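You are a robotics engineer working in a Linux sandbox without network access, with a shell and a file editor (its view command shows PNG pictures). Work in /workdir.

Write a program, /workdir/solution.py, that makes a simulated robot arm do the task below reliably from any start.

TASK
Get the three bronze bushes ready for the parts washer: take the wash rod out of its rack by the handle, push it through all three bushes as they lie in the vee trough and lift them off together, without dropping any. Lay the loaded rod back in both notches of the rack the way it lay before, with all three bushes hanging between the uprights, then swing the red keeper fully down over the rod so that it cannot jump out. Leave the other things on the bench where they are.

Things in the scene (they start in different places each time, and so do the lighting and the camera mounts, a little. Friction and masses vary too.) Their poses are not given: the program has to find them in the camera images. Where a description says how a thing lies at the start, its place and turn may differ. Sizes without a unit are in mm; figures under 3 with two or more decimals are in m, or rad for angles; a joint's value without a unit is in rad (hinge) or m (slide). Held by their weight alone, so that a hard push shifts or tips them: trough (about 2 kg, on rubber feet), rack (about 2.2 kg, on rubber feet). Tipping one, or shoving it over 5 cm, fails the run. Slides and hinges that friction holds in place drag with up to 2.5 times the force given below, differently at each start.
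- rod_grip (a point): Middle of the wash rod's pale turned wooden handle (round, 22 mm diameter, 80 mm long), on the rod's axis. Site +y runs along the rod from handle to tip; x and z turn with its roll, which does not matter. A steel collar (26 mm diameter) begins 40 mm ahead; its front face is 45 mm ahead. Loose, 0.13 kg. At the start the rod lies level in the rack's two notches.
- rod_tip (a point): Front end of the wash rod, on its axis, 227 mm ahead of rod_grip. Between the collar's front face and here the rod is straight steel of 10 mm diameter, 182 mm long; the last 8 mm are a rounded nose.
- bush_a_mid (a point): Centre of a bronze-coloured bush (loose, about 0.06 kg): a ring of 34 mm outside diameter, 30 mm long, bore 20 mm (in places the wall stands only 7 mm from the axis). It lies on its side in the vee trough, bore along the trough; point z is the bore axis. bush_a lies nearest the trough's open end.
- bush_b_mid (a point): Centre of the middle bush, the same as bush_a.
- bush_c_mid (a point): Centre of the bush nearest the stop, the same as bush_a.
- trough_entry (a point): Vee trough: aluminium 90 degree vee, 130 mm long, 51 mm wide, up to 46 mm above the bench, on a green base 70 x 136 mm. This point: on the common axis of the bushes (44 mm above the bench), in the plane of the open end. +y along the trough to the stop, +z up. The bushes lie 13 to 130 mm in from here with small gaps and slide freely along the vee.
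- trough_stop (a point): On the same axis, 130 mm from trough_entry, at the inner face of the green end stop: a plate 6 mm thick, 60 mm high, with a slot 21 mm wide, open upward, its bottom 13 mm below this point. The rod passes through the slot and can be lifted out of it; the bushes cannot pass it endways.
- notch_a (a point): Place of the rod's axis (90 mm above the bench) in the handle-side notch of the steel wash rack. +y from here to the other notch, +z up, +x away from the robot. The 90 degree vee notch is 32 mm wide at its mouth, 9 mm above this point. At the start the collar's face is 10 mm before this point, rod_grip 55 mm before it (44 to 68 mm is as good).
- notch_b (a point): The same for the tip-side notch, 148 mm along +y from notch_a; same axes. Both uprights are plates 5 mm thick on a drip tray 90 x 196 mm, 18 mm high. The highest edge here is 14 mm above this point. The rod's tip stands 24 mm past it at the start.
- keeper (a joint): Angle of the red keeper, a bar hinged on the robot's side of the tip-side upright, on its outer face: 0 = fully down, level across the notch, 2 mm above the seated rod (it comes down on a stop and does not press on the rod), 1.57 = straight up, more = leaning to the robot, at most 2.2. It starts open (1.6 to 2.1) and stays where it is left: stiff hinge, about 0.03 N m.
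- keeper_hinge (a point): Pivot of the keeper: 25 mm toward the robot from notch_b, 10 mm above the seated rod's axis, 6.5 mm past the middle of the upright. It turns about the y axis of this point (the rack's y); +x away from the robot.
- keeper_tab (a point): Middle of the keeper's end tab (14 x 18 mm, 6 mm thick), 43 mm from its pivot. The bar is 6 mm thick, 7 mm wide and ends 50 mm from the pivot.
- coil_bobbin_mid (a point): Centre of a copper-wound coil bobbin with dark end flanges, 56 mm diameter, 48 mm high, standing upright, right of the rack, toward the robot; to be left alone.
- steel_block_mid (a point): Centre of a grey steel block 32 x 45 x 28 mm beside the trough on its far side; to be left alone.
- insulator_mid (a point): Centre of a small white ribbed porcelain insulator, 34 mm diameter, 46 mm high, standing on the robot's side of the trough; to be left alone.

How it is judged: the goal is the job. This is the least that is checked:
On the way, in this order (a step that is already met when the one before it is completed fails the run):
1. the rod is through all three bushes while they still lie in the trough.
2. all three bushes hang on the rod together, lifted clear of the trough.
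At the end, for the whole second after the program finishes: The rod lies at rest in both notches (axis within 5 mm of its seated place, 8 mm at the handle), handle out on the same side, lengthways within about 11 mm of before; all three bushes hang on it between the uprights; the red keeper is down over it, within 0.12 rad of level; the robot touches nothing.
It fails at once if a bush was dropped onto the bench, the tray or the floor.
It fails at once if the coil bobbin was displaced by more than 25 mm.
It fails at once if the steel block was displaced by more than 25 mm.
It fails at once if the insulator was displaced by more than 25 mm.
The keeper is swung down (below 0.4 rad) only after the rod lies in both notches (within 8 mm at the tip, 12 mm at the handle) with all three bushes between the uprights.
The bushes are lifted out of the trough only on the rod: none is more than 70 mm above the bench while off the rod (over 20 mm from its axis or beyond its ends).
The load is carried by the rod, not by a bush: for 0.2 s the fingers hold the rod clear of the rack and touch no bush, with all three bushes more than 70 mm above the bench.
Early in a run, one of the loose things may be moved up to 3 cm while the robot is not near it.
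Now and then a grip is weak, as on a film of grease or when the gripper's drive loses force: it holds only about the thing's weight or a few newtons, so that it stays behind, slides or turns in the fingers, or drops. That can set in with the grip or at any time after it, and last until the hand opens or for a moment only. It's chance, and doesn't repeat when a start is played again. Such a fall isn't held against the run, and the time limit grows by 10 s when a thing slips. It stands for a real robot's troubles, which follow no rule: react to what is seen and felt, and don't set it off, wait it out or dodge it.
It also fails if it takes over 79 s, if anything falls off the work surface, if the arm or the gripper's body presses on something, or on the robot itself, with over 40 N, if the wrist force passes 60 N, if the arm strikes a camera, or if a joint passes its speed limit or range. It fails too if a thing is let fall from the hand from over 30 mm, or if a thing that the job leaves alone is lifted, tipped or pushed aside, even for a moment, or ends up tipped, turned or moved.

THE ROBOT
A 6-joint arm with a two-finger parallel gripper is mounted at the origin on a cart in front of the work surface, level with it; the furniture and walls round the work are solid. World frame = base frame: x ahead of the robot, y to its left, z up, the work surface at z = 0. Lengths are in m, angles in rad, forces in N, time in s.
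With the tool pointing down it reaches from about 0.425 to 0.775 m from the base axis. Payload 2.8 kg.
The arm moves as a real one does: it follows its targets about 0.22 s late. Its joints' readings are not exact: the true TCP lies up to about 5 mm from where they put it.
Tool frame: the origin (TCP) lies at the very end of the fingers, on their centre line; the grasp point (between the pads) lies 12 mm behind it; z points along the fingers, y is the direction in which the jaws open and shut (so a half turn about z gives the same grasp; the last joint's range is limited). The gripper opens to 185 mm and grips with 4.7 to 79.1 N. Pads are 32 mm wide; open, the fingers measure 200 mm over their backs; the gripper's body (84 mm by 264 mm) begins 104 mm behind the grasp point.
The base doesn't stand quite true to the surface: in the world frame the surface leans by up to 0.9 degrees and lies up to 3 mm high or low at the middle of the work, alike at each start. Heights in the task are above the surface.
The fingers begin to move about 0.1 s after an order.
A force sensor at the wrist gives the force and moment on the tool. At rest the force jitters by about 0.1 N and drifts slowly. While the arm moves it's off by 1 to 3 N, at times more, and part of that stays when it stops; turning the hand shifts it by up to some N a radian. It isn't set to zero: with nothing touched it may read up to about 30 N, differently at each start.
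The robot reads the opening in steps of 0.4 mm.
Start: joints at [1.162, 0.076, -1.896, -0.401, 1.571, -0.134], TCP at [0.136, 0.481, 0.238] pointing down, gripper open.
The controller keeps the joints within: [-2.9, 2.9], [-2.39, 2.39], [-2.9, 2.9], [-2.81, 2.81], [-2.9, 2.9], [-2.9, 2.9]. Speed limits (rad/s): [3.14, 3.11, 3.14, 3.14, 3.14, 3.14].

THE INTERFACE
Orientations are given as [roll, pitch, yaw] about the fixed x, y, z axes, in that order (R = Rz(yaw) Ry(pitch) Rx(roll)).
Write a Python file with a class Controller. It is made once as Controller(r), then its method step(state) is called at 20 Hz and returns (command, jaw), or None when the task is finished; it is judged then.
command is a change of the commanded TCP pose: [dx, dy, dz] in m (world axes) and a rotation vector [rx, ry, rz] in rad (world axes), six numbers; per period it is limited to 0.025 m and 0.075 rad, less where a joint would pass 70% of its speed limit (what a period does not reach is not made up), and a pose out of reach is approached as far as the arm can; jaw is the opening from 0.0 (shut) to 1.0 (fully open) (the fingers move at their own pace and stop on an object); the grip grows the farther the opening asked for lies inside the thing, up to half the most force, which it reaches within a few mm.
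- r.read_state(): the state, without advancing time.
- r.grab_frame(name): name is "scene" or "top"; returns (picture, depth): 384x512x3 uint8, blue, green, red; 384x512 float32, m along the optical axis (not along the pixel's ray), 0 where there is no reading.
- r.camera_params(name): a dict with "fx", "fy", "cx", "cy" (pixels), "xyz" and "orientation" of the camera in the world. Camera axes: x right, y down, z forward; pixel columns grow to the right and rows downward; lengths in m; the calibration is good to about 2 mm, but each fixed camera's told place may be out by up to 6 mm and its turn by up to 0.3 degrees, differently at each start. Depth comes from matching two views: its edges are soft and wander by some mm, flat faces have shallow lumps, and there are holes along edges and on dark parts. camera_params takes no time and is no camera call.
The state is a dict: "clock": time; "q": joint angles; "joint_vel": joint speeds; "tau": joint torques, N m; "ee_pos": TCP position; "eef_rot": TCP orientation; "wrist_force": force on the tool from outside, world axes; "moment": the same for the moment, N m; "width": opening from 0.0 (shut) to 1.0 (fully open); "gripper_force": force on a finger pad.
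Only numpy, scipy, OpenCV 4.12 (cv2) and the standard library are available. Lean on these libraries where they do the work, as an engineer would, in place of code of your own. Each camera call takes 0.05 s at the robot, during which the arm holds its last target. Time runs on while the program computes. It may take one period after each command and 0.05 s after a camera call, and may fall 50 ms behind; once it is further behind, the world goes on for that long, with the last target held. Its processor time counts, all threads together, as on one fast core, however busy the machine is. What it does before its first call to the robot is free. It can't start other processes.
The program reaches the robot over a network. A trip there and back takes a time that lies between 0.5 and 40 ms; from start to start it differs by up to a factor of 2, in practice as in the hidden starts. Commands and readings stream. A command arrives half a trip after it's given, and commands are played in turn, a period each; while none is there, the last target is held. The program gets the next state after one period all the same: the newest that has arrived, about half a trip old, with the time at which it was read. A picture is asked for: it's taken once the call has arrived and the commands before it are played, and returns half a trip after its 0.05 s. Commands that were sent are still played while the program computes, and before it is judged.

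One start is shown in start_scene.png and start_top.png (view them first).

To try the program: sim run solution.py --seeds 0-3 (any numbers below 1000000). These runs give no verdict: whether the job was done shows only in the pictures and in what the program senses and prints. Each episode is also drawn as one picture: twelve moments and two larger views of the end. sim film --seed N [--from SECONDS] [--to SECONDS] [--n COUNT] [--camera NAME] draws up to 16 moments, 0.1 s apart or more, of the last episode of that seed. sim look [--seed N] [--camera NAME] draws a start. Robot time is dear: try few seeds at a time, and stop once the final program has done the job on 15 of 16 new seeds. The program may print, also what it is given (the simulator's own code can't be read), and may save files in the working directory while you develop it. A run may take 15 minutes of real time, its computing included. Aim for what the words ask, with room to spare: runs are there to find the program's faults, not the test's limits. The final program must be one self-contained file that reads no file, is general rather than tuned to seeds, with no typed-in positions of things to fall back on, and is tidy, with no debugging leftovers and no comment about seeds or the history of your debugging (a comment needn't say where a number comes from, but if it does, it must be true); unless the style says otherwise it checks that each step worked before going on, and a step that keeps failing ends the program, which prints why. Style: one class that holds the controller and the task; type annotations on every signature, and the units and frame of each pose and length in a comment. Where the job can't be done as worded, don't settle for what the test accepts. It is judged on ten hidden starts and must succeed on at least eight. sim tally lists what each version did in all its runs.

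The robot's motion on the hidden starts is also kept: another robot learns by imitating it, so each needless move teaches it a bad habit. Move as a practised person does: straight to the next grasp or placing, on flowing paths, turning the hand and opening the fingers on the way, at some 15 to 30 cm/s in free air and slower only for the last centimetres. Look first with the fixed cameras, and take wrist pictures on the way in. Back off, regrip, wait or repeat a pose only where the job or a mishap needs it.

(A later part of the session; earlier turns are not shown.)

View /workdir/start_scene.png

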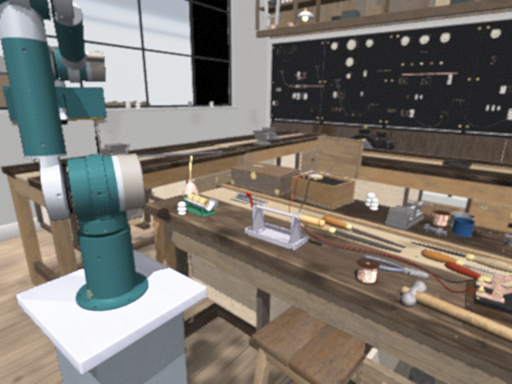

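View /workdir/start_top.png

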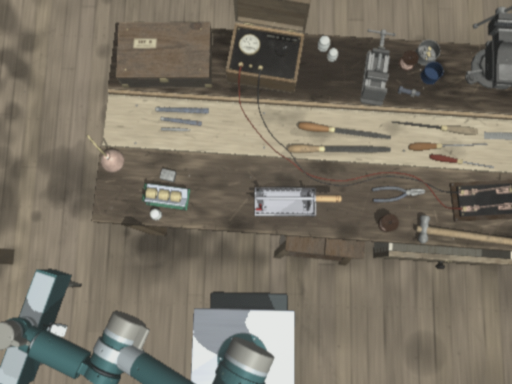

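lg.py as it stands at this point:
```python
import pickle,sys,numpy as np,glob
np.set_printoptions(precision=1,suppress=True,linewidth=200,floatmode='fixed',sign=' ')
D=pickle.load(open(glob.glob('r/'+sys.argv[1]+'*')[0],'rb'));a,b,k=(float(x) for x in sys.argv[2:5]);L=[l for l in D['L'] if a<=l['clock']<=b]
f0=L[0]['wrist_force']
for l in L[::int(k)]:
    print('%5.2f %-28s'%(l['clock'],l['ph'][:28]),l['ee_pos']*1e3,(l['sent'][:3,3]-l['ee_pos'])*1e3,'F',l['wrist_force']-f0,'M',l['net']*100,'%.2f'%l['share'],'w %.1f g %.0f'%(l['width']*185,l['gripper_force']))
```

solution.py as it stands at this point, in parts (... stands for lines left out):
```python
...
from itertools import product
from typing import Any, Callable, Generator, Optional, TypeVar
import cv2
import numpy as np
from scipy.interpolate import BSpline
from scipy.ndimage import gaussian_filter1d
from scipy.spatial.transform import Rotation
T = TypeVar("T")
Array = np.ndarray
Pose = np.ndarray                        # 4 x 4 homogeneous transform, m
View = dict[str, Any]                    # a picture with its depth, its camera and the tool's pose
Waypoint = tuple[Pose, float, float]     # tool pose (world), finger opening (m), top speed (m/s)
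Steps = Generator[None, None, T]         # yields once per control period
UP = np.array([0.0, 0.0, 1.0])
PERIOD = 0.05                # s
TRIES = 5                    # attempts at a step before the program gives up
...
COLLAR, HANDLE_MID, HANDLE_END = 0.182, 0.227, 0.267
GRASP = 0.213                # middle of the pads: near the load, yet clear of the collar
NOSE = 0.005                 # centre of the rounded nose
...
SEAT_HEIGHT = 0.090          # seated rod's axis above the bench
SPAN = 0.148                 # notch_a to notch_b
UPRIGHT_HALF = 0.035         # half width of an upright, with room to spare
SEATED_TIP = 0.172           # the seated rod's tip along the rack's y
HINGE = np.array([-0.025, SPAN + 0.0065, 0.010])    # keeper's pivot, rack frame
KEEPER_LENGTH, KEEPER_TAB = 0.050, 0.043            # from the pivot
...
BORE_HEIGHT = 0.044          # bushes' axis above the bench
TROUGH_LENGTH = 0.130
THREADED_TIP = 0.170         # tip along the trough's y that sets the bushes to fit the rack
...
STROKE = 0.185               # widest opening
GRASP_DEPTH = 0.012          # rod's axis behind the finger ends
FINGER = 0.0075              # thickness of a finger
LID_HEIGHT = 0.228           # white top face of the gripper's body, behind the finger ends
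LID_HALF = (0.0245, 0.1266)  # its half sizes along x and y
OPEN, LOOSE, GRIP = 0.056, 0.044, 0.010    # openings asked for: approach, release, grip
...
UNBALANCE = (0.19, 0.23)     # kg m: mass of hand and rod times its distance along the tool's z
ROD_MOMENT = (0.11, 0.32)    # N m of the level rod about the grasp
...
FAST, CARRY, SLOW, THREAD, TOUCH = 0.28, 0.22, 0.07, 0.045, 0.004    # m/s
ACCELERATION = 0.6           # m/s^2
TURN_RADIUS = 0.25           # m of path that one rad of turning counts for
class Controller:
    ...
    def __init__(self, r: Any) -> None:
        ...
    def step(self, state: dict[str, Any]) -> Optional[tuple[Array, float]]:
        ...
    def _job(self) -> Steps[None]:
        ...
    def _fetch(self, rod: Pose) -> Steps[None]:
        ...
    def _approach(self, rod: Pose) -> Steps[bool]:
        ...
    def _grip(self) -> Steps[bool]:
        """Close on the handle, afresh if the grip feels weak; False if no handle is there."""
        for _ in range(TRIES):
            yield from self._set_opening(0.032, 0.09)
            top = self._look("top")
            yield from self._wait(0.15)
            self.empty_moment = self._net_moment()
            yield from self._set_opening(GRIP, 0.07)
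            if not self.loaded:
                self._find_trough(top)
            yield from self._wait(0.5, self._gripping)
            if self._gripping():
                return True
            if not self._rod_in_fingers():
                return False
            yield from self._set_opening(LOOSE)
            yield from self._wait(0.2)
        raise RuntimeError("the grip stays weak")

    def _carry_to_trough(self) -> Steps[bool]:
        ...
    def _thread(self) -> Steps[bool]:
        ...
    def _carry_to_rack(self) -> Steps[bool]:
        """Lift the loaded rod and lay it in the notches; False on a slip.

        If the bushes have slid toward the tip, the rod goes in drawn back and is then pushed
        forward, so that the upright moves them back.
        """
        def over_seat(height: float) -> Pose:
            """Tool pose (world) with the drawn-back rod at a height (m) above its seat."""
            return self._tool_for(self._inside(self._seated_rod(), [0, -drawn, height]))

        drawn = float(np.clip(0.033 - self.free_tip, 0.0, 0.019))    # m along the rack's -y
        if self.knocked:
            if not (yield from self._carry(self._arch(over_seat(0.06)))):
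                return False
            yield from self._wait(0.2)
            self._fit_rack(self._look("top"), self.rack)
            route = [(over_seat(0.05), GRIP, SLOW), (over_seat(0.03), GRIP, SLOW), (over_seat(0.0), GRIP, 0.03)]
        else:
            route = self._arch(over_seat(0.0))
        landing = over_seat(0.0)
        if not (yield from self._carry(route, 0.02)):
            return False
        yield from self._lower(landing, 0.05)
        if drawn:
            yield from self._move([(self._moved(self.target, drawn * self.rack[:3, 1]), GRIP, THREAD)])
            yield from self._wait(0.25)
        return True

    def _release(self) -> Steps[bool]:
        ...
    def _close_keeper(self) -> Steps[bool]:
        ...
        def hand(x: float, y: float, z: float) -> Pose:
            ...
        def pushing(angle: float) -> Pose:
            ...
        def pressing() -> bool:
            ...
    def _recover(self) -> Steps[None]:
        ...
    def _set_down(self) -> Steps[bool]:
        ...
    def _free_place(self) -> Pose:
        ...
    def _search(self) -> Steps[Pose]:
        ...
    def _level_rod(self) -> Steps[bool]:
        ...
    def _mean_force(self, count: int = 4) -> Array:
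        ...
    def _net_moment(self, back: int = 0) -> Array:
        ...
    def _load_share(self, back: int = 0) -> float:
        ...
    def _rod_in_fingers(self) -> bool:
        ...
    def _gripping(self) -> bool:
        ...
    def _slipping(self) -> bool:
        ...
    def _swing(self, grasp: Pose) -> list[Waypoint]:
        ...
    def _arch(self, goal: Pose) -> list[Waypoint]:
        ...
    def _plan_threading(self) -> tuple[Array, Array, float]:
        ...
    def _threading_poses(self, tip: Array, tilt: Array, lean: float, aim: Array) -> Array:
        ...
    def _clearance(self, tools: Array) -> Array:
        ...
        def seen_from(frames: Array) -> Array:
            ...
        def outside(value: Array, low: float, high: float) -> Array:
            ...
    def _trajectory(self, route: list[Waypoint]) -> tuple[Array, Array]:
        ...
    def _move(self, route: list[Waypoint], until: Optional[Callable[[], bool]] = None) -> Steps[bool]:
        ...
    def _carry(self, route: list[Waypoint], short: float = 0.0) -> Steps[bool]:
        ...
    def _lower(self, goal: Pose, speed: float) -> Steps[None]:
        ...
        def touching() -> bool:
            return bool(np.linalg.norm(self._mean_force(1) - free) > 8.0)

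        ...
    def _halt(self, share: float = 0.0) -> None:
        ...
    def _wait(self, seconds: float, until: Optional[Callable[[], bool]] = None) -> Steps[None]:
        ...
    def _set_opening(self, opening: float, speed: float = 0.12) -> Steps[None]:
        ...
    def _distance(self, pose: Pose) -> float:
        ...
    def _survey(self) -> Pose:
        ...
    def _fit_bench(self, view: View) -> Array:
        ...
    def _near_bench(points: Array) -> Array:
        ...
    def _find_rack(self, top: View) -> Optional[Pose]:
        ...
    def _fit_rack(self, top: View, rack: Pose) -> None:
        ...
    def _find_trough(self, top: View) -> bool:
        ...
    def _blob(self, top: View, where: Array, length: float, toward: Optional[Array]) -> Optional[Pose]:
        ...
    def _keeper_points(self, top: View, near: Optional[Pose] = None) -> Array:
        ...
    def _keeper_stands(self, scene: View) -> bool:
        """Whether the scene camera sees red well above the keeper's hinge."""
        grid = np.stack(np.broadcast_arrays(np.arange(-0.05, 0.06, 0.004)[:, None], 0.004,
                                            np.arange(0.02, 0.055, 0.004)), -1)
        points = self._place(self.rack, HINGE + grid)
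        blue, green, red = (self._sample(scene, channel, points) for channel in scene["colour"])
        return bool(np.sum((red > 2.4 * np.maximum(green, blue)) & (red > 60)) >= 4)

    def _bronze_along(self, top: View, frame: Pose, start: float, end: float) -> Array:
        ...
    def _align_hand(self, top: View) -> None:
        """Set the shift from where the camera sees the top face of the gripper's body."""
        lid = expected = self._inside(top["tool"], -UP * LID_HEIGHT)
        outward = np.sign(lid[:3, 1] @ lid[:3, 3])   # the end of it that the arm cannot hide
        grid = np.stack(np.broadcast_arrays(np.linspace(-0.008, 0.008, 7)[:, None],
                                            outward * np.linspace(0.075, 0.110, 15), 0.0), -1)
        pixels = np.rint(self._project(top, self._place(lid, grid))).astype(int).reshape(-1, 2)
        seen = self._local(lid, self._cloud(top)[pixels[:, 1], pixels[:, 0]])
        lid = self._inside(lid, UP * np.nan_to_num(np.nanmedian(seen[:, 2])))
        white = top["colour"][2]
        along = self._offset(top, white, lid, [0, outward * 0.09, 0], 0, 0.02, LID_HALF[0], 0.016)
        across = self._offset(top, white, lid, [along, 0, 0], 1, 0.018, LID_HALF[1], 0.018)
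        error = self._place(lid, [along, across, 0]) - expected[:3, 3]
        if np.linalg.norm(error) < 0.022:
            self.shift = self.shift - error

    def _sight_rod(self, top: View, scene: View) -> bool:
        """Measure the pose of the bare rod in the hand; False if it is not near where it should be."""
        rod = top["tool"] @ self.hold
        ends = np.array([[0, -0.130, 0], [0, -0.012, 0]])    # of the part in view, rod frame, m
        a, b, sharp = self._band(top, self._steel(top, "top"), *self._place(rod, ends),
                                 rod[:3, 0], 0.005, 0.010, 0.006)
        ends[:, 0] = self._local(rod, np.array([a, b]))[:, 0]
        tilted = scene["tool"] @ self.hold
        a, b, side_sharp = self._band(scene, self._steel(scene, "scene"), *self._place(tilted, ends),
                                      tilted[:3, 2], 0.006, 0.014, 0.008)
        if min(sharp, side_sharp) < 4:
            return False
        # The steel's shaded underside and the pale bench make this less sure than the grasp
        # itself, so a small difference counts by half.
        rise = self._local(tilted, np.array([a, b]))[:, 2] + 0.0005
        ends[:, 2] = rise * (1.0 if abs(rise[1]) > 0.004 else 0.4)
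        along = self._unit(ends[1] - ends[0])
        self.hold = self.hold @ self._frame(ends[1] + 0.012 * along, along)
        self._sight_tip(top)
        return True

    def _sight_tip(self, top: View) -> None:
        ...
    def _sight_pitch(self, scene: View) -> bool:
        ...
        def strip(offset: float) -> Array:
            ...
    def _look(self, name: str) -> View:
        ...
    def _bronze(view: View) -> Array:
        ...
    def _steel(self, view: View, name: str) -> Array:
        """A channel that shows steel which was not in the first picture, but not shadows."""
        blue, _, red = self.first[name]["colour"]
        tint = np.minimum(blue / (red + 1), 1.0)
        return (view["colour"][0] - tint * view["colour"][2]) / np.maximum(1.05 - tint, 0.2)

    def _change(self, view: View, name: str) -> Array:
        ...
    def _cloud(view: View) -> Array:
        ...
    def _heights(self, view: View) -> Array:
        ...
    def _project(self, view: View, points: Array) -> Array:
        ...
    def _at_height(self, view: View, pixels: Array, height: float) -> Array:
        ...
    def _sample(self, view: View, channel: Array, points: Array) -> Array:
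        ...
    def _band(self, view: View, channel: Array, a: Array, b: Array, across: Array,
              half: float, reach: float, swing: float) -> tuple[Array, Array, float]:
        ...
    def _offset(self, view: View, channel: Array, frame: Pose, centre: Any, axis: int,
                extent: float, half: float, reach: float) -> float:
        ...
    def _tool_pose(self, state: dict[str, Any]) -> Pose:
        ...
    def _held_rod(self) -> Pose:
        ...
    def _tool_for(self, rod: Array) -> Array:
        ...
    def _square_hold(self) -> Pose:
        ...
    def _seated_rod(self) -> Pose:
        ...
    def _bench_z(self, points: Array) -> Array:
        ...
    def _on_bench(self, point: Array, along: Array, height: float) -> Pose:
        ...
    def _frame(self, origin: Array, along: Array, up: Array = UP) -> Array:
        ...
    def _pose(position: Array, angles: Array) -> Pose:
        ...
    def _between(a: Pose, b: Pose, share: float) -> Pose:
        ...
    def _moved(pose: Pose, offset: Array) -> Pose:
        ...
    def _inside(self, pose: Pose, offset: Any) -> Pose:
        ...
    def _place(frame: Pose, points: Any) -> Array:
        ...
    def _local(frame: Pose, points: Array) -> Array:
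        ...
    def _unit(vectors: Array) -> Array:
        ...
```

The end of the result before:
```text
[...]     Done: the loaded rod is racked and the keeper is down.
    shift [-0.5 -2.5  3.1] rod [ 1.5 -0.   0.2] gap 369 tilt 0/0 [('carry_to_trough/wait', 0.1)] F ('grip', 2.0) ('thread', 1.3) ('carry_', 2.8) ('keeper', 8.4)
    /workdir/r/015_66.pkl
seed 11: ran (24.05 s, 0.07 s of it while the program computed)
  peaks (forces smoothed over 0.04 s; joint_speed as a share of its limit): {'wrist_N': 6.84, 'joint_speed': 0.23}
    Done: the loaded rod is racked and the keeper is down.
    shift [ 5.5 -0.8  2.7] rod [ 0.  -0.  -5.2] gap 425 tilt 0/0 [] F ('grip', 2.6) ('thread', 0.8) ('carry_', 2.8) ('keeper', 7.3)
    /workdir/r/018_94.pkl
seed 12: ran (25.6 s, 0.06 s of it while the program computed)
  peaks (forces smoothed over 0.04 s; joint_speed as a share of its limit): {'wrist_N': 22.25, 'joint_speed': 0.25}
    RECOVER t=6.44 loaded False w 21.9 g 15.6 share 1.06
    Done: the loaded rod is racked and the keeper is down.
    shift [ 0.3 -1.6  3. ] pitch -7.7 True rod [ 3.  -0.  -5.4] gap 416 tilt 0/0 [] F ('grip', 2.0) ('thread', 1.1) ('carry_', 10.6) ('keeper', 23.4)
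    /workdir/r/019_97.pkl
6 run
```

```bash
cd /workdir; python3 lg.py 019 5.6 8.6 1; python3 lg.py 019 18.6 24.6 3
```

```bash
cd /workdir; python3 lg.py 018 9 14 4; python3 - <<'E'
import pickle,glob,numpy as np,cv2,solution as S
o=[]
for k in('018','019'):
    D=pickle.load(open(glob.glob('r/%s*'%k)[0],'rb'));c=object.__new__(S.Controller);V=D['V'];c.first={'scene':V[1]}
    sc=[v for v in V if v['name']=='scene' and 'trough' in v['ph']][0];u,w=c._project(sc,D['trough'][:3,3]).astype(int)
    g=lambda a:cv2.resize(np.clip(a[w-35:w+25,u-35:u+65],0,255).astype('u1'),None,fx=8,fy=8,interpolation=cv2.INTER_CUBIC)
    a=g(cv2.merge(sc['colour']));b=g(cv2.merge([c._steel(sc,'scene')+40]*3))
    for p in c._project(sc,c._place(sc['tool']@sc['hold'],[[0,0,0],[0,-.07,0],[0,-.14,0]])):
        for im in(a,b):cv2.circle(im,tuple(((p-[u-35,w-35]+.5)*8).astype(int).tolist()),3,(0,0,255),-1)
    o.append(np.hstack([a,b]))
cv2.imwrite('t.png',np.vstack(o))
E
```

View /workdir/t.png

```text
 5.64 fetch/grip/set_opening       [ 545.8 -330.1   78.6] [-0.3 -0.3 -1.2] F [ 0.0  0.0  0.0] M [ 0.4  0.9 -0.3] -0.07 w 31.9 g 0
 5.69 fetch/grip/set_opening       [ 545.7 -330.1   78.5] [-0.3 -0.3 -1.1] F [-0.0 -0.1  0.0] M [ 0.4  0.1  0.3] 0.00 w 30.5 g 0
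 5.74 fetch/grip/set_opening       [ 545.7 -330.1   78.4] [-0.3 -0.3 -1.0] F [-0.1  0.0  0.0] M [-0.1 -0.4 -0.7] 0.05 w 28.0 g 0
 5.79 fetch/grip/set_opening       [ 545.7 -330.1   78.3] [-0.2 -0.3 -1.0] F [-0.1 -0.0  0.2] M [-0.7 -1.2  0.7] 0.12 w 25.1 g 0
 5.84 fetch/grip/set_opening       [ 545.6 -330.1   78.3] [-0.2 -0.3 -0.9] F [-1.6  0.2  0.8] M [-0.5 -0.4  0.1] 0.05 w 21.9 g 2
 5.89 fetch/grip/set_opening       [ 545.5 -330.1   78.2] [-0.0 -0.2 -0.1] F [-1.4  0.1  1.2] M [37.9  4.4 -4.5] -0.39 w 21.5 g 40
 5.94 carry_to_trough/carry        [ 545.5 -330.1   78.2] [-0.0 -0.2  2.2] F [-1.4  0.1  1.1] M [ 34.4  10.1 -11.4] -0.90 w 21.5 g 40
 5.99 carry_to_trough/carry        [ 545.5 -330.1   78.2] [-0.0 -0.2  5.6] F [-1.5  0.2  1.0] M [ 36.0   7.3 -11.7] -0.65 w 21.5 g 40
 6.04 carry_to_trough/carry        [ 545.5 -330.1   78.2] [-0.0 -0.2  9.3] F [-1.6  0.1  1.2] M [ 35.9   7.0 -11.4] -0.63 w 21.5 g 40
 6.09 carry_to_trough/carry        [ 545.5 -330.1   78.2] [-0.0 -0.2 13.0] F [-1.5  0.1  1.2] M [ 35.2   7.6 -11.5] -0.68 w 21.5 g 40
 6.14 carry_to_trough/carry        [ 545.3 -330.0   78.1] [ 0.1 -0.3 17.1] F [-0.4 -1.1  1.4] M [ 37.2   7.1 -10.6] -0.64 w 21.5 g 40
 6.19 carry_to_trough/carry        [ 544.6 -329.4   78.4] [ 0.9 -1.0 21.2] F [ 4.0 -1.0  1.1] M [ 8.0 -8.5 -7.8] 0.79 w 21.5 g 40
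 6.24 carry_to_trough/carry        [ 543.7 -328.7   79.8] [ 1.8 -1.6 24.7] F [ 0.6 -0.2 -0.8] M [-104.7  -12.1   18.3] 1.12 w 21.5 g 40
 6.29 carry_to_trough/carry        [ 543.0 -328.2   82.3] [ 2.5 -2.1 27.9] F [-0.9  0.5 -1.9] M [-25.1  -8.6   3.5] 0.79 w 21.5 g 40
 6.34 carry_to_trough/carry        [ 543.2 -328.4   86.4] [ 2.4 -0.3 30.4] F [-0.1  0.2 -1.8] M [ -2.6 -10.2  -0.0] 0.94 w 21.5 g 40
 6.39 carry_to_trough/carry        [ 543.8 -328.8   91.3] [  2.2   4.3  32.4] F [ 0.1 -0.3 -1.4] M [ -1.4 -11.3   0.0] 1.04 w 21.5 g 40
 6.44 carry_to_trough/carry        [ 544.4 -329.3   96.7] [  0.8   2.4  13.5] F [-0.1 -0.6 -1.0] M [  0.3 -11.6   1.0] 1.06 w 21.9 g 16
 6.49 recover/recover/wait         [ 544.7 -329.5  102.4] [ 0.5  2.6  7.8] F [ 0.0 -0.4 -1.1] M [ 2.2  0.6 -1.0] -0.04 w 21.9 g 12
 6.54 recover/recover/wait         [ 544.8 -329.6  108.3] [ 0.4  2.7  1.9] F [-1.4  0.2 -1.1] M [10.4  3.7 -8.7] -0.33 w 21.5 g 40
 6.59 recover/recover/wait         [ 545.4 -330.1  113.3] [-0.2  3.2 -3.1] F [-0.1 -0.4  0.9] M [ 15.6 -11.3  -9.2] 1.04 w 21.5 g 40
 6.64 recover/recover/wait         [ 545.7 -330.1  115.1] [-0.5  3.2 -4.9] F [ 0.0 -0.3  0.9] M [ 0.8 -7.5 -0.2] 0.69 w 21.5 g 40
 6.69 recover/recover/wait         [ 545.5 -329.6  114.8] [-0.3  2.7 -4.6] F [-0.3 -0.2 -1.4] M [ 4.0 -8.1 -0.1] 0.75 w 21.5 g 40
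 6.74 recover/recover/wait         [ 545.7 -329.3  114.7] [-0.5  2.4 -4.5] F [ 0.0 -0.1 -0.7] M [ 2.2 -9.9 -1.2] 0.91 w 21.5 g 40
 6.79 recover/recover/wait         [ 545.8 -329.1  114.8] [-0.6  2.1 -4.5] F [ 0.1  0.0 -0.7] M [  2.1 -10.6   0.9] 0.97 w 21.5 g 40
 6.84 recover/recover/wait         [ 546.0 -328.8  114.8] [-0.8  1.9 -4.3] F [ 0.2 -0.2 -0.9] M [  0.9 -10.5  -0.1] 0.96 w 21.5 g 40
 6.96 recover/recover/level_rod/mo [ 546.2 -328.2  114.1] [-1.0  1.4 -3.0] F [ 0.4  0.3 -0.8] M [  1.1 -10.1   0.5] 0.94 w 21.5 g 40
 7.01 recover/recover/level_rod/mo [ 546.2 -328.0  113.6] [-0.9  1.3 -1.5] F [ 0.5  0.2 -0.9] M [  3.0 -10.6   1.2] 1.02 w 21.5 g 40
 7.06 recover/recover/level_rod/mo [ 546.2 -327.8  113.2] [-0.9  1.5  0.3] F [ 0.3 -0.1 -1.2] M [  2.5 -10.8   1.8] 1.08 w 21.5 g 40
 7.11 recover/recover/level_rod/mo [ 546.3 -327.1  112.8] [-1.0  1.0  2.6] F [ 0.4 -0.4 -0.1] M [  2.0 -10.0   1.5] 1.06 w 21.5 g 40
 7.16 recover/recover/level_rod/mo [ 545.8 -325.0  111.5] [-0.4 -0.8  5.7] F [-0.4 -0.2 -0.4] M [ 1.7 -5.2  0.5] 0.69 w 21.5 g 40
 7.21 recover/recover/level_rod/mo [ 544.8 -322.4  109.9] [ 0.6 -3.1  8.7] F [-0.6  0.9 -1.5] M [-3.0 -6.3 -0.0] 0.82 w 21.5 g 40
 7.26 recover/recover/level_rod/mo [ 544.4 -321.2  109.7] [ 1.0 -4.2 10.0] F [-0.7  0.6 -1.7] M [-1.6 -8.3 -1.7] 1.03 w 21.5 g 40
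 7.31 recover/recover/level_rod/mo [ 544.6 -321.0  110.6] [ 0.9 -4.3  9.6] F [-0.4 -0.1 -1.3] M [-2.2 -9.2  0.3] 1.14 w 21.5 g 40
 7.36 recover/recover/level_rod/mo [ 544.9 -321.2  112.1] [ 0.6 -4.1  8.2] F [-0.1 -0.3 -0.6] M [-3.5 -7.6 -1.4] 0.99 w 21.5 g 40
 7.41 recover/recover/level_rod/mo [ 545.1 -321.5  113.7] [ 0.3 -3.8  6.6] F [ 0.5 -0.5 -0.7] M [ -3.1 -10.1  -1.0] 1.23 w 21.5 g 40
 7.46 recover/recover/level_rod/wa [ 545.3 -321.9  115.2] [ 0.2 -3.4  5.1] F [-0.0 -0.4 -0.5] M [ -3.0 -11.7   0.4] 1.37 w 21.5 g 40
 7.51 recover/recover/level_rod/wa [ 545.4 -322.1  116.5] [ 0.1 -3.1  3.8] F [ 0.3 -0.6 -0.7] M [ -3.1 -11.8  -1.2] 1.37 w 21.5 g 40
 7.56 recover/recover/level_rod/wa [ 545.4 -322.4  117.5] [ 0.0 -2.9  2.8] F [ 0.2 -0.5 -1.3] M [ -4.1 -11.6  -0.8] 1.36 w 21.5 g 40
 7.61 recover/recover/level_rod/wa [ 545.5 -322.7  118.2] [-0.0 -2.6  2.1] F [ 0.1 -0.3 -0.6] M [ -3.7 -11.2  -1.2] 1.32 w 21.5 g 40
 7.66 recover/recover/level_rod/wa [ 545.5 -323.0  118.8] [-0.0 -2.3  1.5] F [ 0.1 -0.3 -1.0] M [ -2.8 -12.0   0.1] 1.39 w 21.5 g 40
 7.71 recover/recover/level_rod/wa [ 545.5 -323.2  119.2] [-0.0 -2.0  1.9] F [-0.0 -0.2 -0.9] M [-4.5 -9.7 -0.5] 1.19 w 21.5 g 40
 7.76 carry_to_trough/carry        [ 545.4 -323.4  119.5] [-0.0 -1.8  3.9] F [-0.1 -0.1 -1.1] M [-4.5 -8.9 -1.0] 1.12 w 21.5 g 40
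 7.81 carry_to_trough/carry        [ 545.4 -323.6  119.7] [ 0.0 -1.6  7.1] F [-0.0  0.1 -1.1] M [-5.0 -8.7 -1.1] 1.10 w 21.5 g 40
 7.86 carry_to_trough/carry        [ 545.4 -323.8  119.8] [ 0.1 -1.5 10.6] F [ 0.0 -0.2 -1.0] M [-4.7 -9.3 -1.0] 1.15 w 21.5 g 40
 7.91 carry_to_trough/carry        [ 545.2 -323.8  119.9] [ 0.2 -1.4 14.3] F [ 0.0 -0.3 -1.0] M [-4.3 -8.8 -1.0] 1.11 w 21.5 g 40
 7.96 carry_to_trough/carry        [ 544.9 -323.7  120.3] [ 0.5 -1.5 17.9] F [-0.2 -0.1 -1.9] M [-3.5 -8.4 -1.9] 1.07 w 21.5 g 40
 8.01 carry_to_trough/carry        [ 544.7 -323.7  121.8] [ 0.7 -1.5 20.8] F [ 0.2 -0.2 -2.0] M [ -5.5 -10.0  -1.3] 1.22 w 21.5 g 40
 8.06 carry_to_trough/carry        [ 544.8 -323.9  124.6] [ 0.6 -1.4 22.9] F [-0.4 -0.3 -1.8] M [-4.5 -9.7 -1.2] 1.19 w 21.5 g 40
 8.11 carry_to_trough/carry        [ 545.1 -324.2  128.3] [ 0.4 -1.1 24.8] F [-0.2 -0.1 -1.5] M [-6.3 -8.2 -1.6] 1.05 w 21.5 g 40
 8.16 carry_to_trough/carry        [ 545.4 -324.5  132.5] [  0.2   0.7  25.5] F [-0.3  0.1 -1.7] M [-4.7 -9.2 -1.3] 1.14 w 21.5 g 40
 8.21 carry_to_trough/carry        [ 545.5 -324.6  136.9] [  0.4   5.3  24.9] F [ 0.1  0.6 -1.5] M [-4.2 -9.2 -1.1] 1.15 w 21.5 g 40
 8.26 carry_to_trough/carry        [ 545.6 -324.7  141.5] [  1.0  12.4  22.6] F [ 0.3 -0.5 -1.3] M [-5.0 -9.9 -0.1] 1.21 w 21.5 g 40
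 8.31 carry_to_trough/carry        [ 545.6 -324.7  146.4] [  1.7  21.2  18.8] F [ 0.2 -0.4 -1.2] M [-3.9 -9.1 -0.6] 1.13 w 21.5 g 40
 8.36 carry_to_trough/carry        [ 545.5 -324.7  151.4] [  2.5  31.4  14.0] F [ 0.3 -0.4 -1.0] M [-4.7 -9.8 -1.0] 1.20 w 21.5 g 40
 8.41 carry_to_trough/carry        [ 545.3 -323.7  156.0] [  2.6  42.3   9.4] F [-0.0 -1.6 -0.2] M [-7.8 -5.1 -0.5] 0.77 w 21.5 g 40
 8.46 carry_to_trough/carry        [ 546.0 -320.9  160.4] [  1.3  52.1   4.9] F [-0.7 -1.4 -1.6] M [ -8.7 -10.0  -0.4] 1.21 w 21.5 g 40
 8.51 carry_to_trough/carry        [ 547.9 -316.0  164.8] [-1.5 60.3  0.5] F [ 0.8 -2.2  0.9] M [ -3.4 -12.9  -1.7] 1.48 w 21.5 g 40
 8.56 carry_to_trough/carry        [ 548.3 -307.9  166.7] [-3.1 65.4 -1.4] F [-0.1 -1.7  0.8] M [-1.4 -6.5  0.2] 0.89 w 21.5 g 40
18.64 carry_to_rack/wait           [ 545.1 -326.0  138.0] [-0.4 -0.8 -3.0] F [ 0.0  0.0  0.0] M [ -4.8 -26.9  -1.5] 0.97 w 21.5 g 40
18.86 carry_to_rack/carry          [ 545.2 -326.5  137.1] [ -0.4   0.3 -11.3] F [-0.0  0.3  0.7] M [ -3.4 -27.5  -0.8] 0.99 w 21.5 g 40
19.01 carry_to_rack/carry          [ 545.4 -326.7  133.7] [ -0.6   0.7 -18.4] F [ 0.1  0.4  1.0] M [ -4.0 -25.2  -1.2] 0.92 w 21.5 g 40
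19.16 carry_to_rack/carry          [ 544.8 -326.2  124.4] [  0.0   0.1 -19.2] F [-0.6  0.6  0.5] M [ -4.5 -26.9  -0.9] 0.97 w 21.5 g 40
19.31 carry_to_rack/carry          [ 544.6 -326.0  114.0] [  0.2  -0.1 -17.8] F [-0.1  0.4  0.3] M [ -5.1 -27.1  -1.0] 0.97 w 21.5 g 40
19.46 carry_to_rack/lower/move     [ 544.7 -326.0  104.4] [  0.2  -0.1 -16.0] F [-0.0  0.5  0.4] M [ -4.3 -26.3  -0.7] 0.95 w 21.5 g 40
19.61 carry_to_rack/lower/move     [ 544.7 -326.1   95.9] [  0.1  -0.1 -15.2] F [-0.1  0.6  0.2] M [ -6.5 -26.8  -2.1] 0.97 w 21.5 g 40
19.76 carry_to_rack/lower/move     [ 544.8 -326.2   88.1] [ -0.0  -0.1 -12.4] F [ 0.0 -0.2  0.3] M [ -5.0 -26.2  -2.8] 0.95 w 21.5 g 40
19.91 carry_to_rack/lower/wait     [ 545.0 -326.2   80.9] [-0.2 -0.1 -5.3] F [ 2.7  0.5  4.5] M [ -8.9 -27.8  -0.5] 1.00 w 21.5 g 40
20.06 release/set_opening          [ 546.0 -326.9   79.4] [-0.1  0.1  0.2] F [-2.3  4.1 14.3] M [  9.9 126.1  -3.3] -3.81 w 21.5 g 40
20.21 release/set_opening          [ 546.1 -327.0   79.3] [-0.2  0.1  0.3] F [-3.3  3.0 14.6] M [ 75.0 150.9 -13.9] -4.59 w 21.5 g 30
20.36 release/wait                 [ 546.0 -327.0   79.2] [-0.1  0.1  0.4] F [ 0.0  0.2  4.3] M [-5.5 12.6 -1.8] -0.27 w 33.0 g 0
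20.57 close_keeper/move            [ 545.2 -326.0   78.4] [ 0.5 -0.6  8.0] F [-0.1  0.7  3.2] M [-6.8 13.3 -0.5] -0.29 w 43.8 g 0
20.73 close_keeper/move            [ 544.0 -324.9   78.6] [-0.5  2.0 27.3] F [-0.1  0.2  2.1] M [-6.3 13.8 -1.3] -0.31 w 43.8 g 0
20.88 close_keeper/move            [ 543.9 -324.7   90.1] [-10.1  18.5  37.6] F [-0.5 -0.4  2.7] M [-6.7 16.2 -2.6] -0.42 w 43.1 g 0
21.02 close_keeper/move            [ 543.5 -321.4  114.6] [-24.6  42.0  22.5] F [ 0.9 -0.8  4.6] M [-3.7 16.2 -2.2] -0.47 w 38.8 g 0
21.18 close_keeper/move            [ 532.8 -302.6  131.5] [-26.5  58.4   9.3] F [-0.6 -0.3  4.3] M [-4.2 10.2 -0.1] -0.32 w 30.5 g 0
21.32 close_keeper/move            [ 519.8 -274.1  140.4] [-18.6  71.0  -2.5] F [-1.4 -0.5  4.4] M [-2.7  8.4  0.4] -0.26 w 20.8 g 0
21.48 close_keeper/move            [ 509.8 -237.7  143.0] [-8.4 73.9 -9.0] F [ 0.3  0.6  4.1] M [-2.6  7.9 -1.3] -0.24 w 10.0 g 0
21.62 close_keeper/move            [ 505.4 -198.1  140.5] [-0.3 65.5 -8.8] F [-1.4 -0.2  4.1] M [-1.2  2.5  0.2] -0.07 w 2.5 g 0
21.77 close_keeper/move            [ 505.4 -161.3  137.3] [ 3.9 47.1 -6.8] F [-1.3  0.7  3.4] M [-2.6 -1.8  0.8] 0.06 w 0.4 g 0
21.93 close_keeper/move            [ 508.3 -133.0  135.0] [ 7.3 22.0 -4.4] F [-0.0  1.3  3.4] M [-1.0 -4.7  0.5] 0.15 w 0.4 g 0
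22.07 close_keeper/move            [ 511.8 -117.2  134.5] [ 17.1   4.3   0.8] F [ 0.4  0.8  4.3] M [ 2.7 -2.2 -0.6] 0.07 w 0.4 g 0
22.23 close_keeper/move            [ 518.6 -112.8  134.0] [23.5 -1.9  5.7] F [-0.7  0.6  3.0] M [-4.2 -1.5 -0.6] 0.05 w 0.4 g 0
22.38 close_keeper/move            [ 531.4 -114.1  137.8] [23.8 -2.6  1.3] F [-1.5 -0.1  2.8] M [ 32.7 -21.4   2.9] 0.67 w 0.4 g 0
22.52 close_keeper/move            [ 544.1 -115.5  140.4] [23.1 -2.9 -7.0] F [-1.8  0.1  2.1] M [25.4 -1.1 -0.7] 0.04 w 0.4 g 1
22.68 close_keeper/move            [ 557.0 -117.3  138.8] [ 19.8  -2.6 -14.6] F [-1.7  0.8  3.0] M [38.4 -0.4  0.3] 0.02 w 0.4 g 1
22.82 close_keeper/move            [ 568.0 -118.5  132.0] [ 14.3  -2.1 -17.4] F [-0.1 -0.9  4.8] M [ 35.0 -14.9   1.3] 0.47 w 0.4 g 1
22.98 close_keeper/move            [ 576.1 -119.5  122.4] [  8.4  -1.6 -14.9] F [-0.9 -0.2  4.1] M [ 31.0 -23.7   0.1] 0.75 w 0.4 g 1
23.12 close_keeper/move            [ 581.2 -120.0  113.7] [  4.5  -1.2 -10.8] F [-1.6  0.4  4.2] M [31.4 -3.4 -0.2] 0.11 w 0.4 g 0
23.27 close_keeper/move            [ 584.1 -120.4  107.8] [ 1.9 -0.9 -6.3] F [-1.1  0.1  4.5] M [24.9 -1.0  0.3] 0.04 w 0.4 g 0
23.43 close_keeper/move            [ 585.7 -120.8  104.4] [-0.5  0.1  3.6] F [-12.4   3.5  18.5] M [ 78.4   1.7   2.0] -0.05 w 0.4 g 8
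23.57 close_keeper/move            [ 586.2 -120.8  104.5] [-1.0  0.2 19.2] F [-13.3   3.8  16.6] M [ 377.6   19.2   16.3] -0.60 w 0.4 g 7
23.73 close_keeper/move            [ 585.2 -120.5  109.5] [ 0.0 -0.2 41.4] F [-0.0 -0.5  1.9] M [ 1.4 -3.1  0.4] 0.10 w 0.4 g 0
23.88 close_keeper/move            [ 585.5 -120.6  128.5] [-0.3 -0.1 41.2] F [-0.5  0.7  3.4] M [-0.3 -0.4  0.4] 0.02 w 0.4 g 0
24.02 close_keeper/move            [ 586.8 -121.0  152.6] [-1.6  0.3 22.5] F [-0.8  0.3  4.0] M [ 0.1  0.3  0.2] -0.01 w 0.4 g 0
24.18 close_keeper/wait            [ 587.1 -121.1  168.5] [-1.9  0.4  6.5] F [-0.5  0.3  4.3] M [ 2.3 -0.3  0.2] 0.01 w 0.4 g 0
```

```text
 9.13 thread                       [492.9  -8.9  34.7] [-0.1  2.5 -1.8] F [ 0.0  0.0  0.0] M [  0.2 -10.8  -0.6] 1.00 w 21.5 g 39
 9.33 thread                       [492.6  -7.8  33.9] [ 2.2  9.8 -0.5] F [ 0.2  0.3  0.0] M [  0.3 -11.2  -1.7] 1.02 w 21.5 g 39
 9.53 thread                       [492.8  -1.1  33.5] [  4.1  11.7   0.3] F [-0.0  0.5 -0.5] M [ -0.2 -11.0  -0.7] 1.02 w 21.5 g 39
 9.73 thread                       [ 495.5    7.3   34.2] [ 3.0 12.1 -0.4] F [-0.0  0.6  0.1] M [ -0.7 -10.9  -0.2] 1.01 w 21.5 g 39
 9.93 thread                       [ 497.8   16.0   34.5] [ 2.4 12.2 -0.8] F [-0.3  0.1  0.1] M [  0.0 -10.5  -1.1] 0.98 w 21.5 g 39
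10.13 thread                       [ 499.6   24.9   34.4] [ 2.2 12.1 -0.9] F [ 0.6  0.4  0.0] M [ -1.4 -11.5  -0.0] 1.07 w 21.5 g 39
10.33 thread                       [ 501.3   33.7   34.4] [ 2.2 12.1 -0.9] F [ 0.2  0.5 -0.5] M [  0.2 -10.7  -0.3] 0.99 w 21.5 g 39
10.53 thread                       [ 503.0   42.6   34.3] [ 2.2 12.2 -0.9] F [ 0.4  0.5 -0.3] M [ -0.1 -10.2  -0.7] 0.95 w 21.5 g 39
10.73 thread                       [ 504.7   51.4   34.2] [ 2.2 12.2 -0.9] F [ 0.1  0.0 -0.5] M [ -0.8 -10.1  -1.0] 0.94 w 21.5 g 39
10.93 thread                       [ 506.4   60.3   34.1] [ 2.2 12.1 -0.9] F [ 0.3  0.2 -0.2] M [  0.3 -10.1  -0.5] 0.94 w 21.5 g 39
11.13 thread                       [ 508.0   69.1   34.0] [ 2.2 12.1 -0.9] F [ 0.0  0.4 -0.4] M [ -0.8 -10.0  -0.0] 0.93 w 21.5 g 39
11.33 thread                       [ 509.7   78.0   33.9] [ 2.2 12.1 -0.9] F [ 0.2  0.6 -0.1] M [  0.2 -11.3   0.1] 1.05 w 21.5 g 39
11.53 thread                       [ 511.4   86.8   33.8] [ 2.2 12.1 -0.9] F [ 0.1  0.2 -0.5] M [ -0.3 -10.8  -1.1] 1.00 w 21.5 g 39
11.73 thread                       [ 513.1   95.7   33.7] [ 2.2 12.1 -0.9] F [ 0.4  0.1 -0.2] M [ -0.2 -10.6  -0.2] 0.99 w 21.5 g 39
11.93 thread                       [ 514.7  104.5   33.6] [ 2.4 13.1 -0.9] F [-0.0  0.4 -0.2] M [  0.2 -10.9  -0.4] 1.01 w 21.5 g 39
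12.13 thread                       [ 516.5  113.9   33.4] [ 3.1 17.1 -1.0] F [ 0.2  0.2  0.3] M [-0.0 -9.7 -0.6] 0.90 w 21.5 g 39
12.33 thread                       [ 518.8  126.0   33.3] [ 3.4 18.8 -1.0] F [ 0.2 -0.2 -0.2] M [  0.2 -10.4   0.1] 0.97 w 21.5 g 39
12.53 thread                       [ 521.4  139.6   33.2] [ 3.5 18.9 -1.0] F [-0.5 -0.4  0.2] M [ -0.0 -10.8  -1.3] 1.01 w 21.5 g 39
12.73 thread                       [ 523.9  153.3   33.0] [ 3.4 18.2 -1.0] F [ 0.2  0.1 -0.3] M [  0.3 -11.4  -0.2] 1.06 w 21.5 g 39
12.93 carry_to_rack/carry          [ 526.5  166.6   32.9] [ 1.1  6.3  2.1] F [-0.1  0.6 -0.1] M [  0.3 -11.4  -0.9] 0.36 w 21.5 g 39
13.13 carry_to_rack/carry          [ 526.7  172.3   32.6] [  0.9   0.5  17.2] F [-0.0  0.6 -0.5] M [  1.9 -10.4  -1.0] 0.33 w 21.5 g 39
13.33 carry_to_rack/carry          [ 526.3  172.6   42.3] [ 1.2 -1.1 28.4] F [ 0.2  0.5 -2.3] M [ -5.2 -37.1   1.1] 1.17 w 21.5 g 39
13.53 carry_to_rack/carry          [ 527.2  172.9   62.0] [  0.0 -15.8  38.0] F [ 0.1  0.2 -1.9] M [ -0.3 -32.0  -0.7] 1.01 w 21.5 g 39
13.73 carry_to_rack/carry          [ 526.4  166.0   87.7] [  0.5 -28.2  44.5] F [-0.1  1.1 -2.0] M [ -0.6 -32.9  -0.3] 1.04 w 21.5 g 39
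13.93 carry_to_rack/carry          [ 526.4  149.2  118.5] [ -0.6 -35.7  45.5] F [-0.3  0.8 -1.7] M [  0.5 -31.8  -0.6] 1.00 w 21.5 g 39
```

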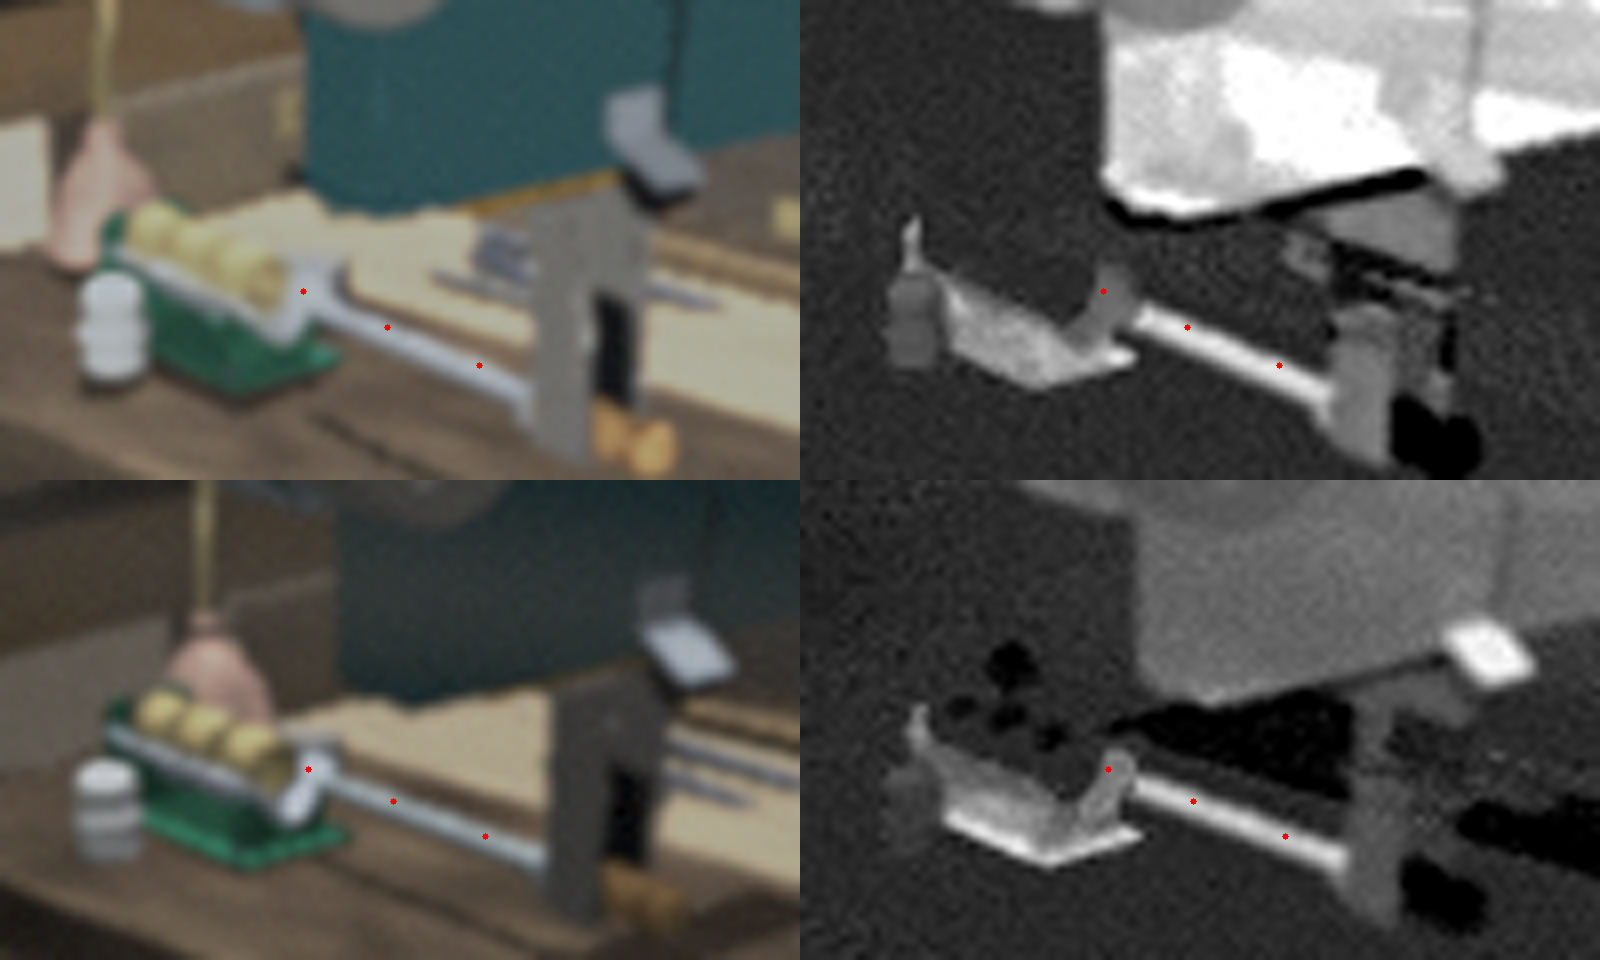

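```bash
cd /workdir; cat > a10.py <<'E'
import pickle,glob,numpy as np,cv2,time,solution as S
np.set_printoptions(precision=1,suppress=True,linewidth=200,sign=' ')
for f in sorted(glob.glob('r/*'))[11:]:
    D=pickle.load(open(f,'rb'));c=object.__new__(S.Controller);c.__dict__.update(D);V=D['V']
    K=[l for l in D['L'] if 'keeper' in l['ph']]
    if not K:continue
    g=(min(l['ee_pos'][2] for l in K[25:])-D['shift'][2]-c._place(D['rack'],S.HINGE+[.035,.015,.003])[2])*1e3
    o=[]
    for ph in('grip','release'):
        v=[v for v in V if ph in v['ph']][0];c.shift=np.zeros(3);c._align_hand(v);o.append(-c.shift*1e3)
    G=[l for l in D['L'] if 'trough' in l['ph']][1]
    v=V[0];P=c._cloud(v);Q=c._local(D['rack'],P);H=c._heights(v);m=(abs(Q[...,0])<.09)&(abs(Q[...,1]-.05)<.17)&(abs(H)<.012)&~((abs(Q[...,0])<.06)&(abs(Q[...,1]-.074)<.115))
    rel=[v for v in V if 'release' in v['ph']][0];b=c._bronze_along(rel,D['rack'],-.005,.19)
    sc=[v for v in V if v['name']=='scene'];r=[]
    for v in(sc[0],sc[-1]):
        grid=np.stack(np.broadcast_arrays(np.arange(-.05,.06,.004)[:,None],.004,np.arange(.02,.055,.004)),-1);B,Gr,R=(c._sample(v,ch,c._place(D['rack'],S.HINGE+grid)) for ch in v['colour']);r.append(np.sort((R/np.maximum(B,Gr)).ravel())[-4].round(1))
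    print(f[2:5],'gap %.1f'%g,*o,'local bench %.1f'%(np.median(H[m])*1e3),'clamp',G['net']*100,'bronze',len(b),b[[0,-1]]*1e3,r)
E
python3 a10.py
```

```text
011 gap -0.7 [-0.5 -2.2 -0.3] [-0.6 -1.8 -0.2] local bench -1.0 clamp [-20.8   9.7  16.5] bronze 86 [  47.  132.] [np.float32(2.5), np.float32(1.2)]
012 gap -1.1 [-1.  -1.9  1.4] [-1.  -1.9  1.7] local bench -1.1 clamp [-16.5   6.4  -4.6] bronze 86 [  44.  129.] [np.float32(2.5), np.float32(1.2)]
013 gap 0.5 [-0.7  0.8  0.5] [-0.7  0.6  0.3] local bench -1.3 clamp [13.  -1.   3.9] bronze 89 [  43.  131.] [np.float32(2.7), np.float32(1.2)]
014 gap -1.6 [ 0.3  0.8 -0.2] [ 0.3  0.5 -0.7] local bench -1.1 clamp [44.4 -6.9 -7.7] bronze 86 [  21.  129.] [np.float32(4.7), np.float32(1.5)]
015 gap -0.5 [-0.9 -1.8 -3.2] [-1.2 -1.4 -1.5] local bench -1.0 clamp [-37.9  -1.3   6.1] bronze 85 [  24.  124.] [np.float32(3.1), np.float32(1.2)]
016 gap 2.4 [-2.7 -3.3 -1.3] [-2.5 -2.8  0. ] local bench -0.5 clamp [-51.8  -3.9   9.1] bronze 81 [  19.  126.] [np.float32(2.7), np.float32(1.5)]
017 gap 0.2 [-1.8 -0.7  2. ] [-1.8 -0.7  1.9] local bench -1.4 clamp [-22.1   2.6  -1.8] bronze 84 [  18.  125.] [np.float32(5.0), np.float32(1.2)]
018 gap -1.6 [-2.9 -2.7  0.4] [-3.  -2.6  0.6] local bench -1.6 clamp [-42.8  -4.6   7.5] bronze 85 [  24.  130.] [np.float32(2.7), np.float32(1.3)]
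019 gap 3.1 [-0.5 -0.1 -3.6] [-1.1  0.6 -0.8] local bench -0.9 clamp [ 36.    7.3 -11.7] bronze 81 [  20.  122.] [np.float32(3.4), np.float32(1.5)]
```

```bash
cd /workdir; python3 - <<'E'
s=open('solution.py').read()
def rep(a,b):
    global s
    assert s.count(a)==1,a
    s=s.replace(a,b)
rep('''            yield from self._set_opening(0.032, 0.09)
            top = self._look("top")
            yield from self._wait(0.15)
            self.empty_moment = self._net_moment()
            yield from self._set_opening(GRIP, 0.07)
            if not self.loaded:
                self._find_trough(top)
            yield from self._wait(0.5, self._gripping)
''','''            yield from self._set_opening(LOOSE, 0.06)
            top = self._look("top")
            self._align_hand(top)
            yield from self._set_opening(0.025, 0.04)
            self.empty_moment = self._net_moment()
            yield from self._set_opening(GRIP, 0.07)
            if not self.loaded:
                self._find_trough(top)
            yield from self._wait(0.5, self._gripping)
''')
rep("tint = np.minimum(blue / (red + 1), 1.0)","tint = blue / (red + 1)")
rep("[[0, -0.130, 0], [0, -0.012, 0]]","[[0, -0.135, 0], [0, -0.018, 0]]")
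rep("ends[1] + 0.012 * along","ends[1] + 0.018 * along")
rep("red > 2.4 * np.maximum(green, blue)) & (red > 60)","red > 1.95 * np.maximum(green, blue)) & (red > 60)")
rep('''np.linspace(-0.008, 0.008, 7)[:, None],
                                            outward * np.linspace(0.075, 0.110, 15)''','''np.linspace(-0.010, 0.010, 9)[:, None],
                                            outward * np.linspace(0.075, 0.112, 15)''')
rep("        yield from self._lower(landing, 0.05)","        yield from self._lower(landing, 0.035)")
rep("free) > 8.0)","free) > 6.5)")
open('solution.py','w').write(s)
E
cat > fault.py <<'E'

_Dev=Controller
class Controller(_Dev):
    on=None;done=False;t0=None
    def step(s,st):
        if s.on is not None and not s.done and st['width']*185>17:st=dict(st,gripper_force=39.)
        return super().step(st)
    def hook(s,st,o):
        if s.t0 is None and PH in s.ph:s.t0=st['clock']
        if s.on is None and s.t0 is not None and st['clock']>s.t0+DELAY:s.on=st['clock'];print('FAULT',s.on,s._local(s.rack,st['ee_pos'])*1e3)
        if s.on is not None and not s.done:
            if s.opening>.03 or st['clock']>s.on+DUR:s.done=True
            else:return o[0],JAW/185
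        return o
E
cat > sc.sh <<'E'
#!/bin/bash
# seed phase delay duration jaw
(cat solution.py tail.py fault.py; echo "PH,DELAY,DUR,JAW='$2',$3,$4,$5") > f_$1.py; sim run f_$1.py --seeds $1 | grep -v -e printed -e '^1 run'
E
chmod +x sc.sh; ./sc.sh 13 carry_to_trough 0.0 99 21.75; ./sc.sh 15 carry_to_trough 1.9 99 21.75
```

```text
seed 13: stopped at 10.93 s: the force at the wrist passed 60 N (10.93 s, 0.06 s of it while the program computed)
  peaks (forces smoothed over 0.04 s; joint_speed as a share of its limit): {'wrist_N': 60.28, 'joint_speed': 0.19}
    FAULT 6.05 [ -3.2 -43.1 -12.3]
    RECOVER t=7.25 loaded False w 21.9 g 39.0 share 0.37
    The rod is not held firmly; taking it afresh.
seed 13 drawn, picture: /workdir/pics/film_29_13.png
seed 15: ran (32.16 s, 0.19 s of it while the program computed)
  peaks (forces smoothed over 0.04 s; joint_speed as a share of its limit): {'wrist_N': 5.65, 'joint_speed': 0.26}
    FAULT 8.325 [-59.5 252.8  67.5]
    RECOVER t=8.93 loaded False w 21.9 g 39.0 share -0.56
    RECOVER t=11.74 loaded False w 21.9 g 39.0 share -0.36
    The rod is not held firmly; taking it afresh.
    Stopped: a bush is missing from the rod
    shift [ 1.  -2.2  2. ] pitch -17.7 True pitch -3.5 True rod [ 1.3 -0.   0.2] gap 409 tilt 0/0 [] F ('grip', 1.3) ('thread', 1.0) ('carry_', 2.3)
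    /workdir/r/020_76.pkl
seed 15 drawn, picture: /workdir/pics/film_30_15.png
```

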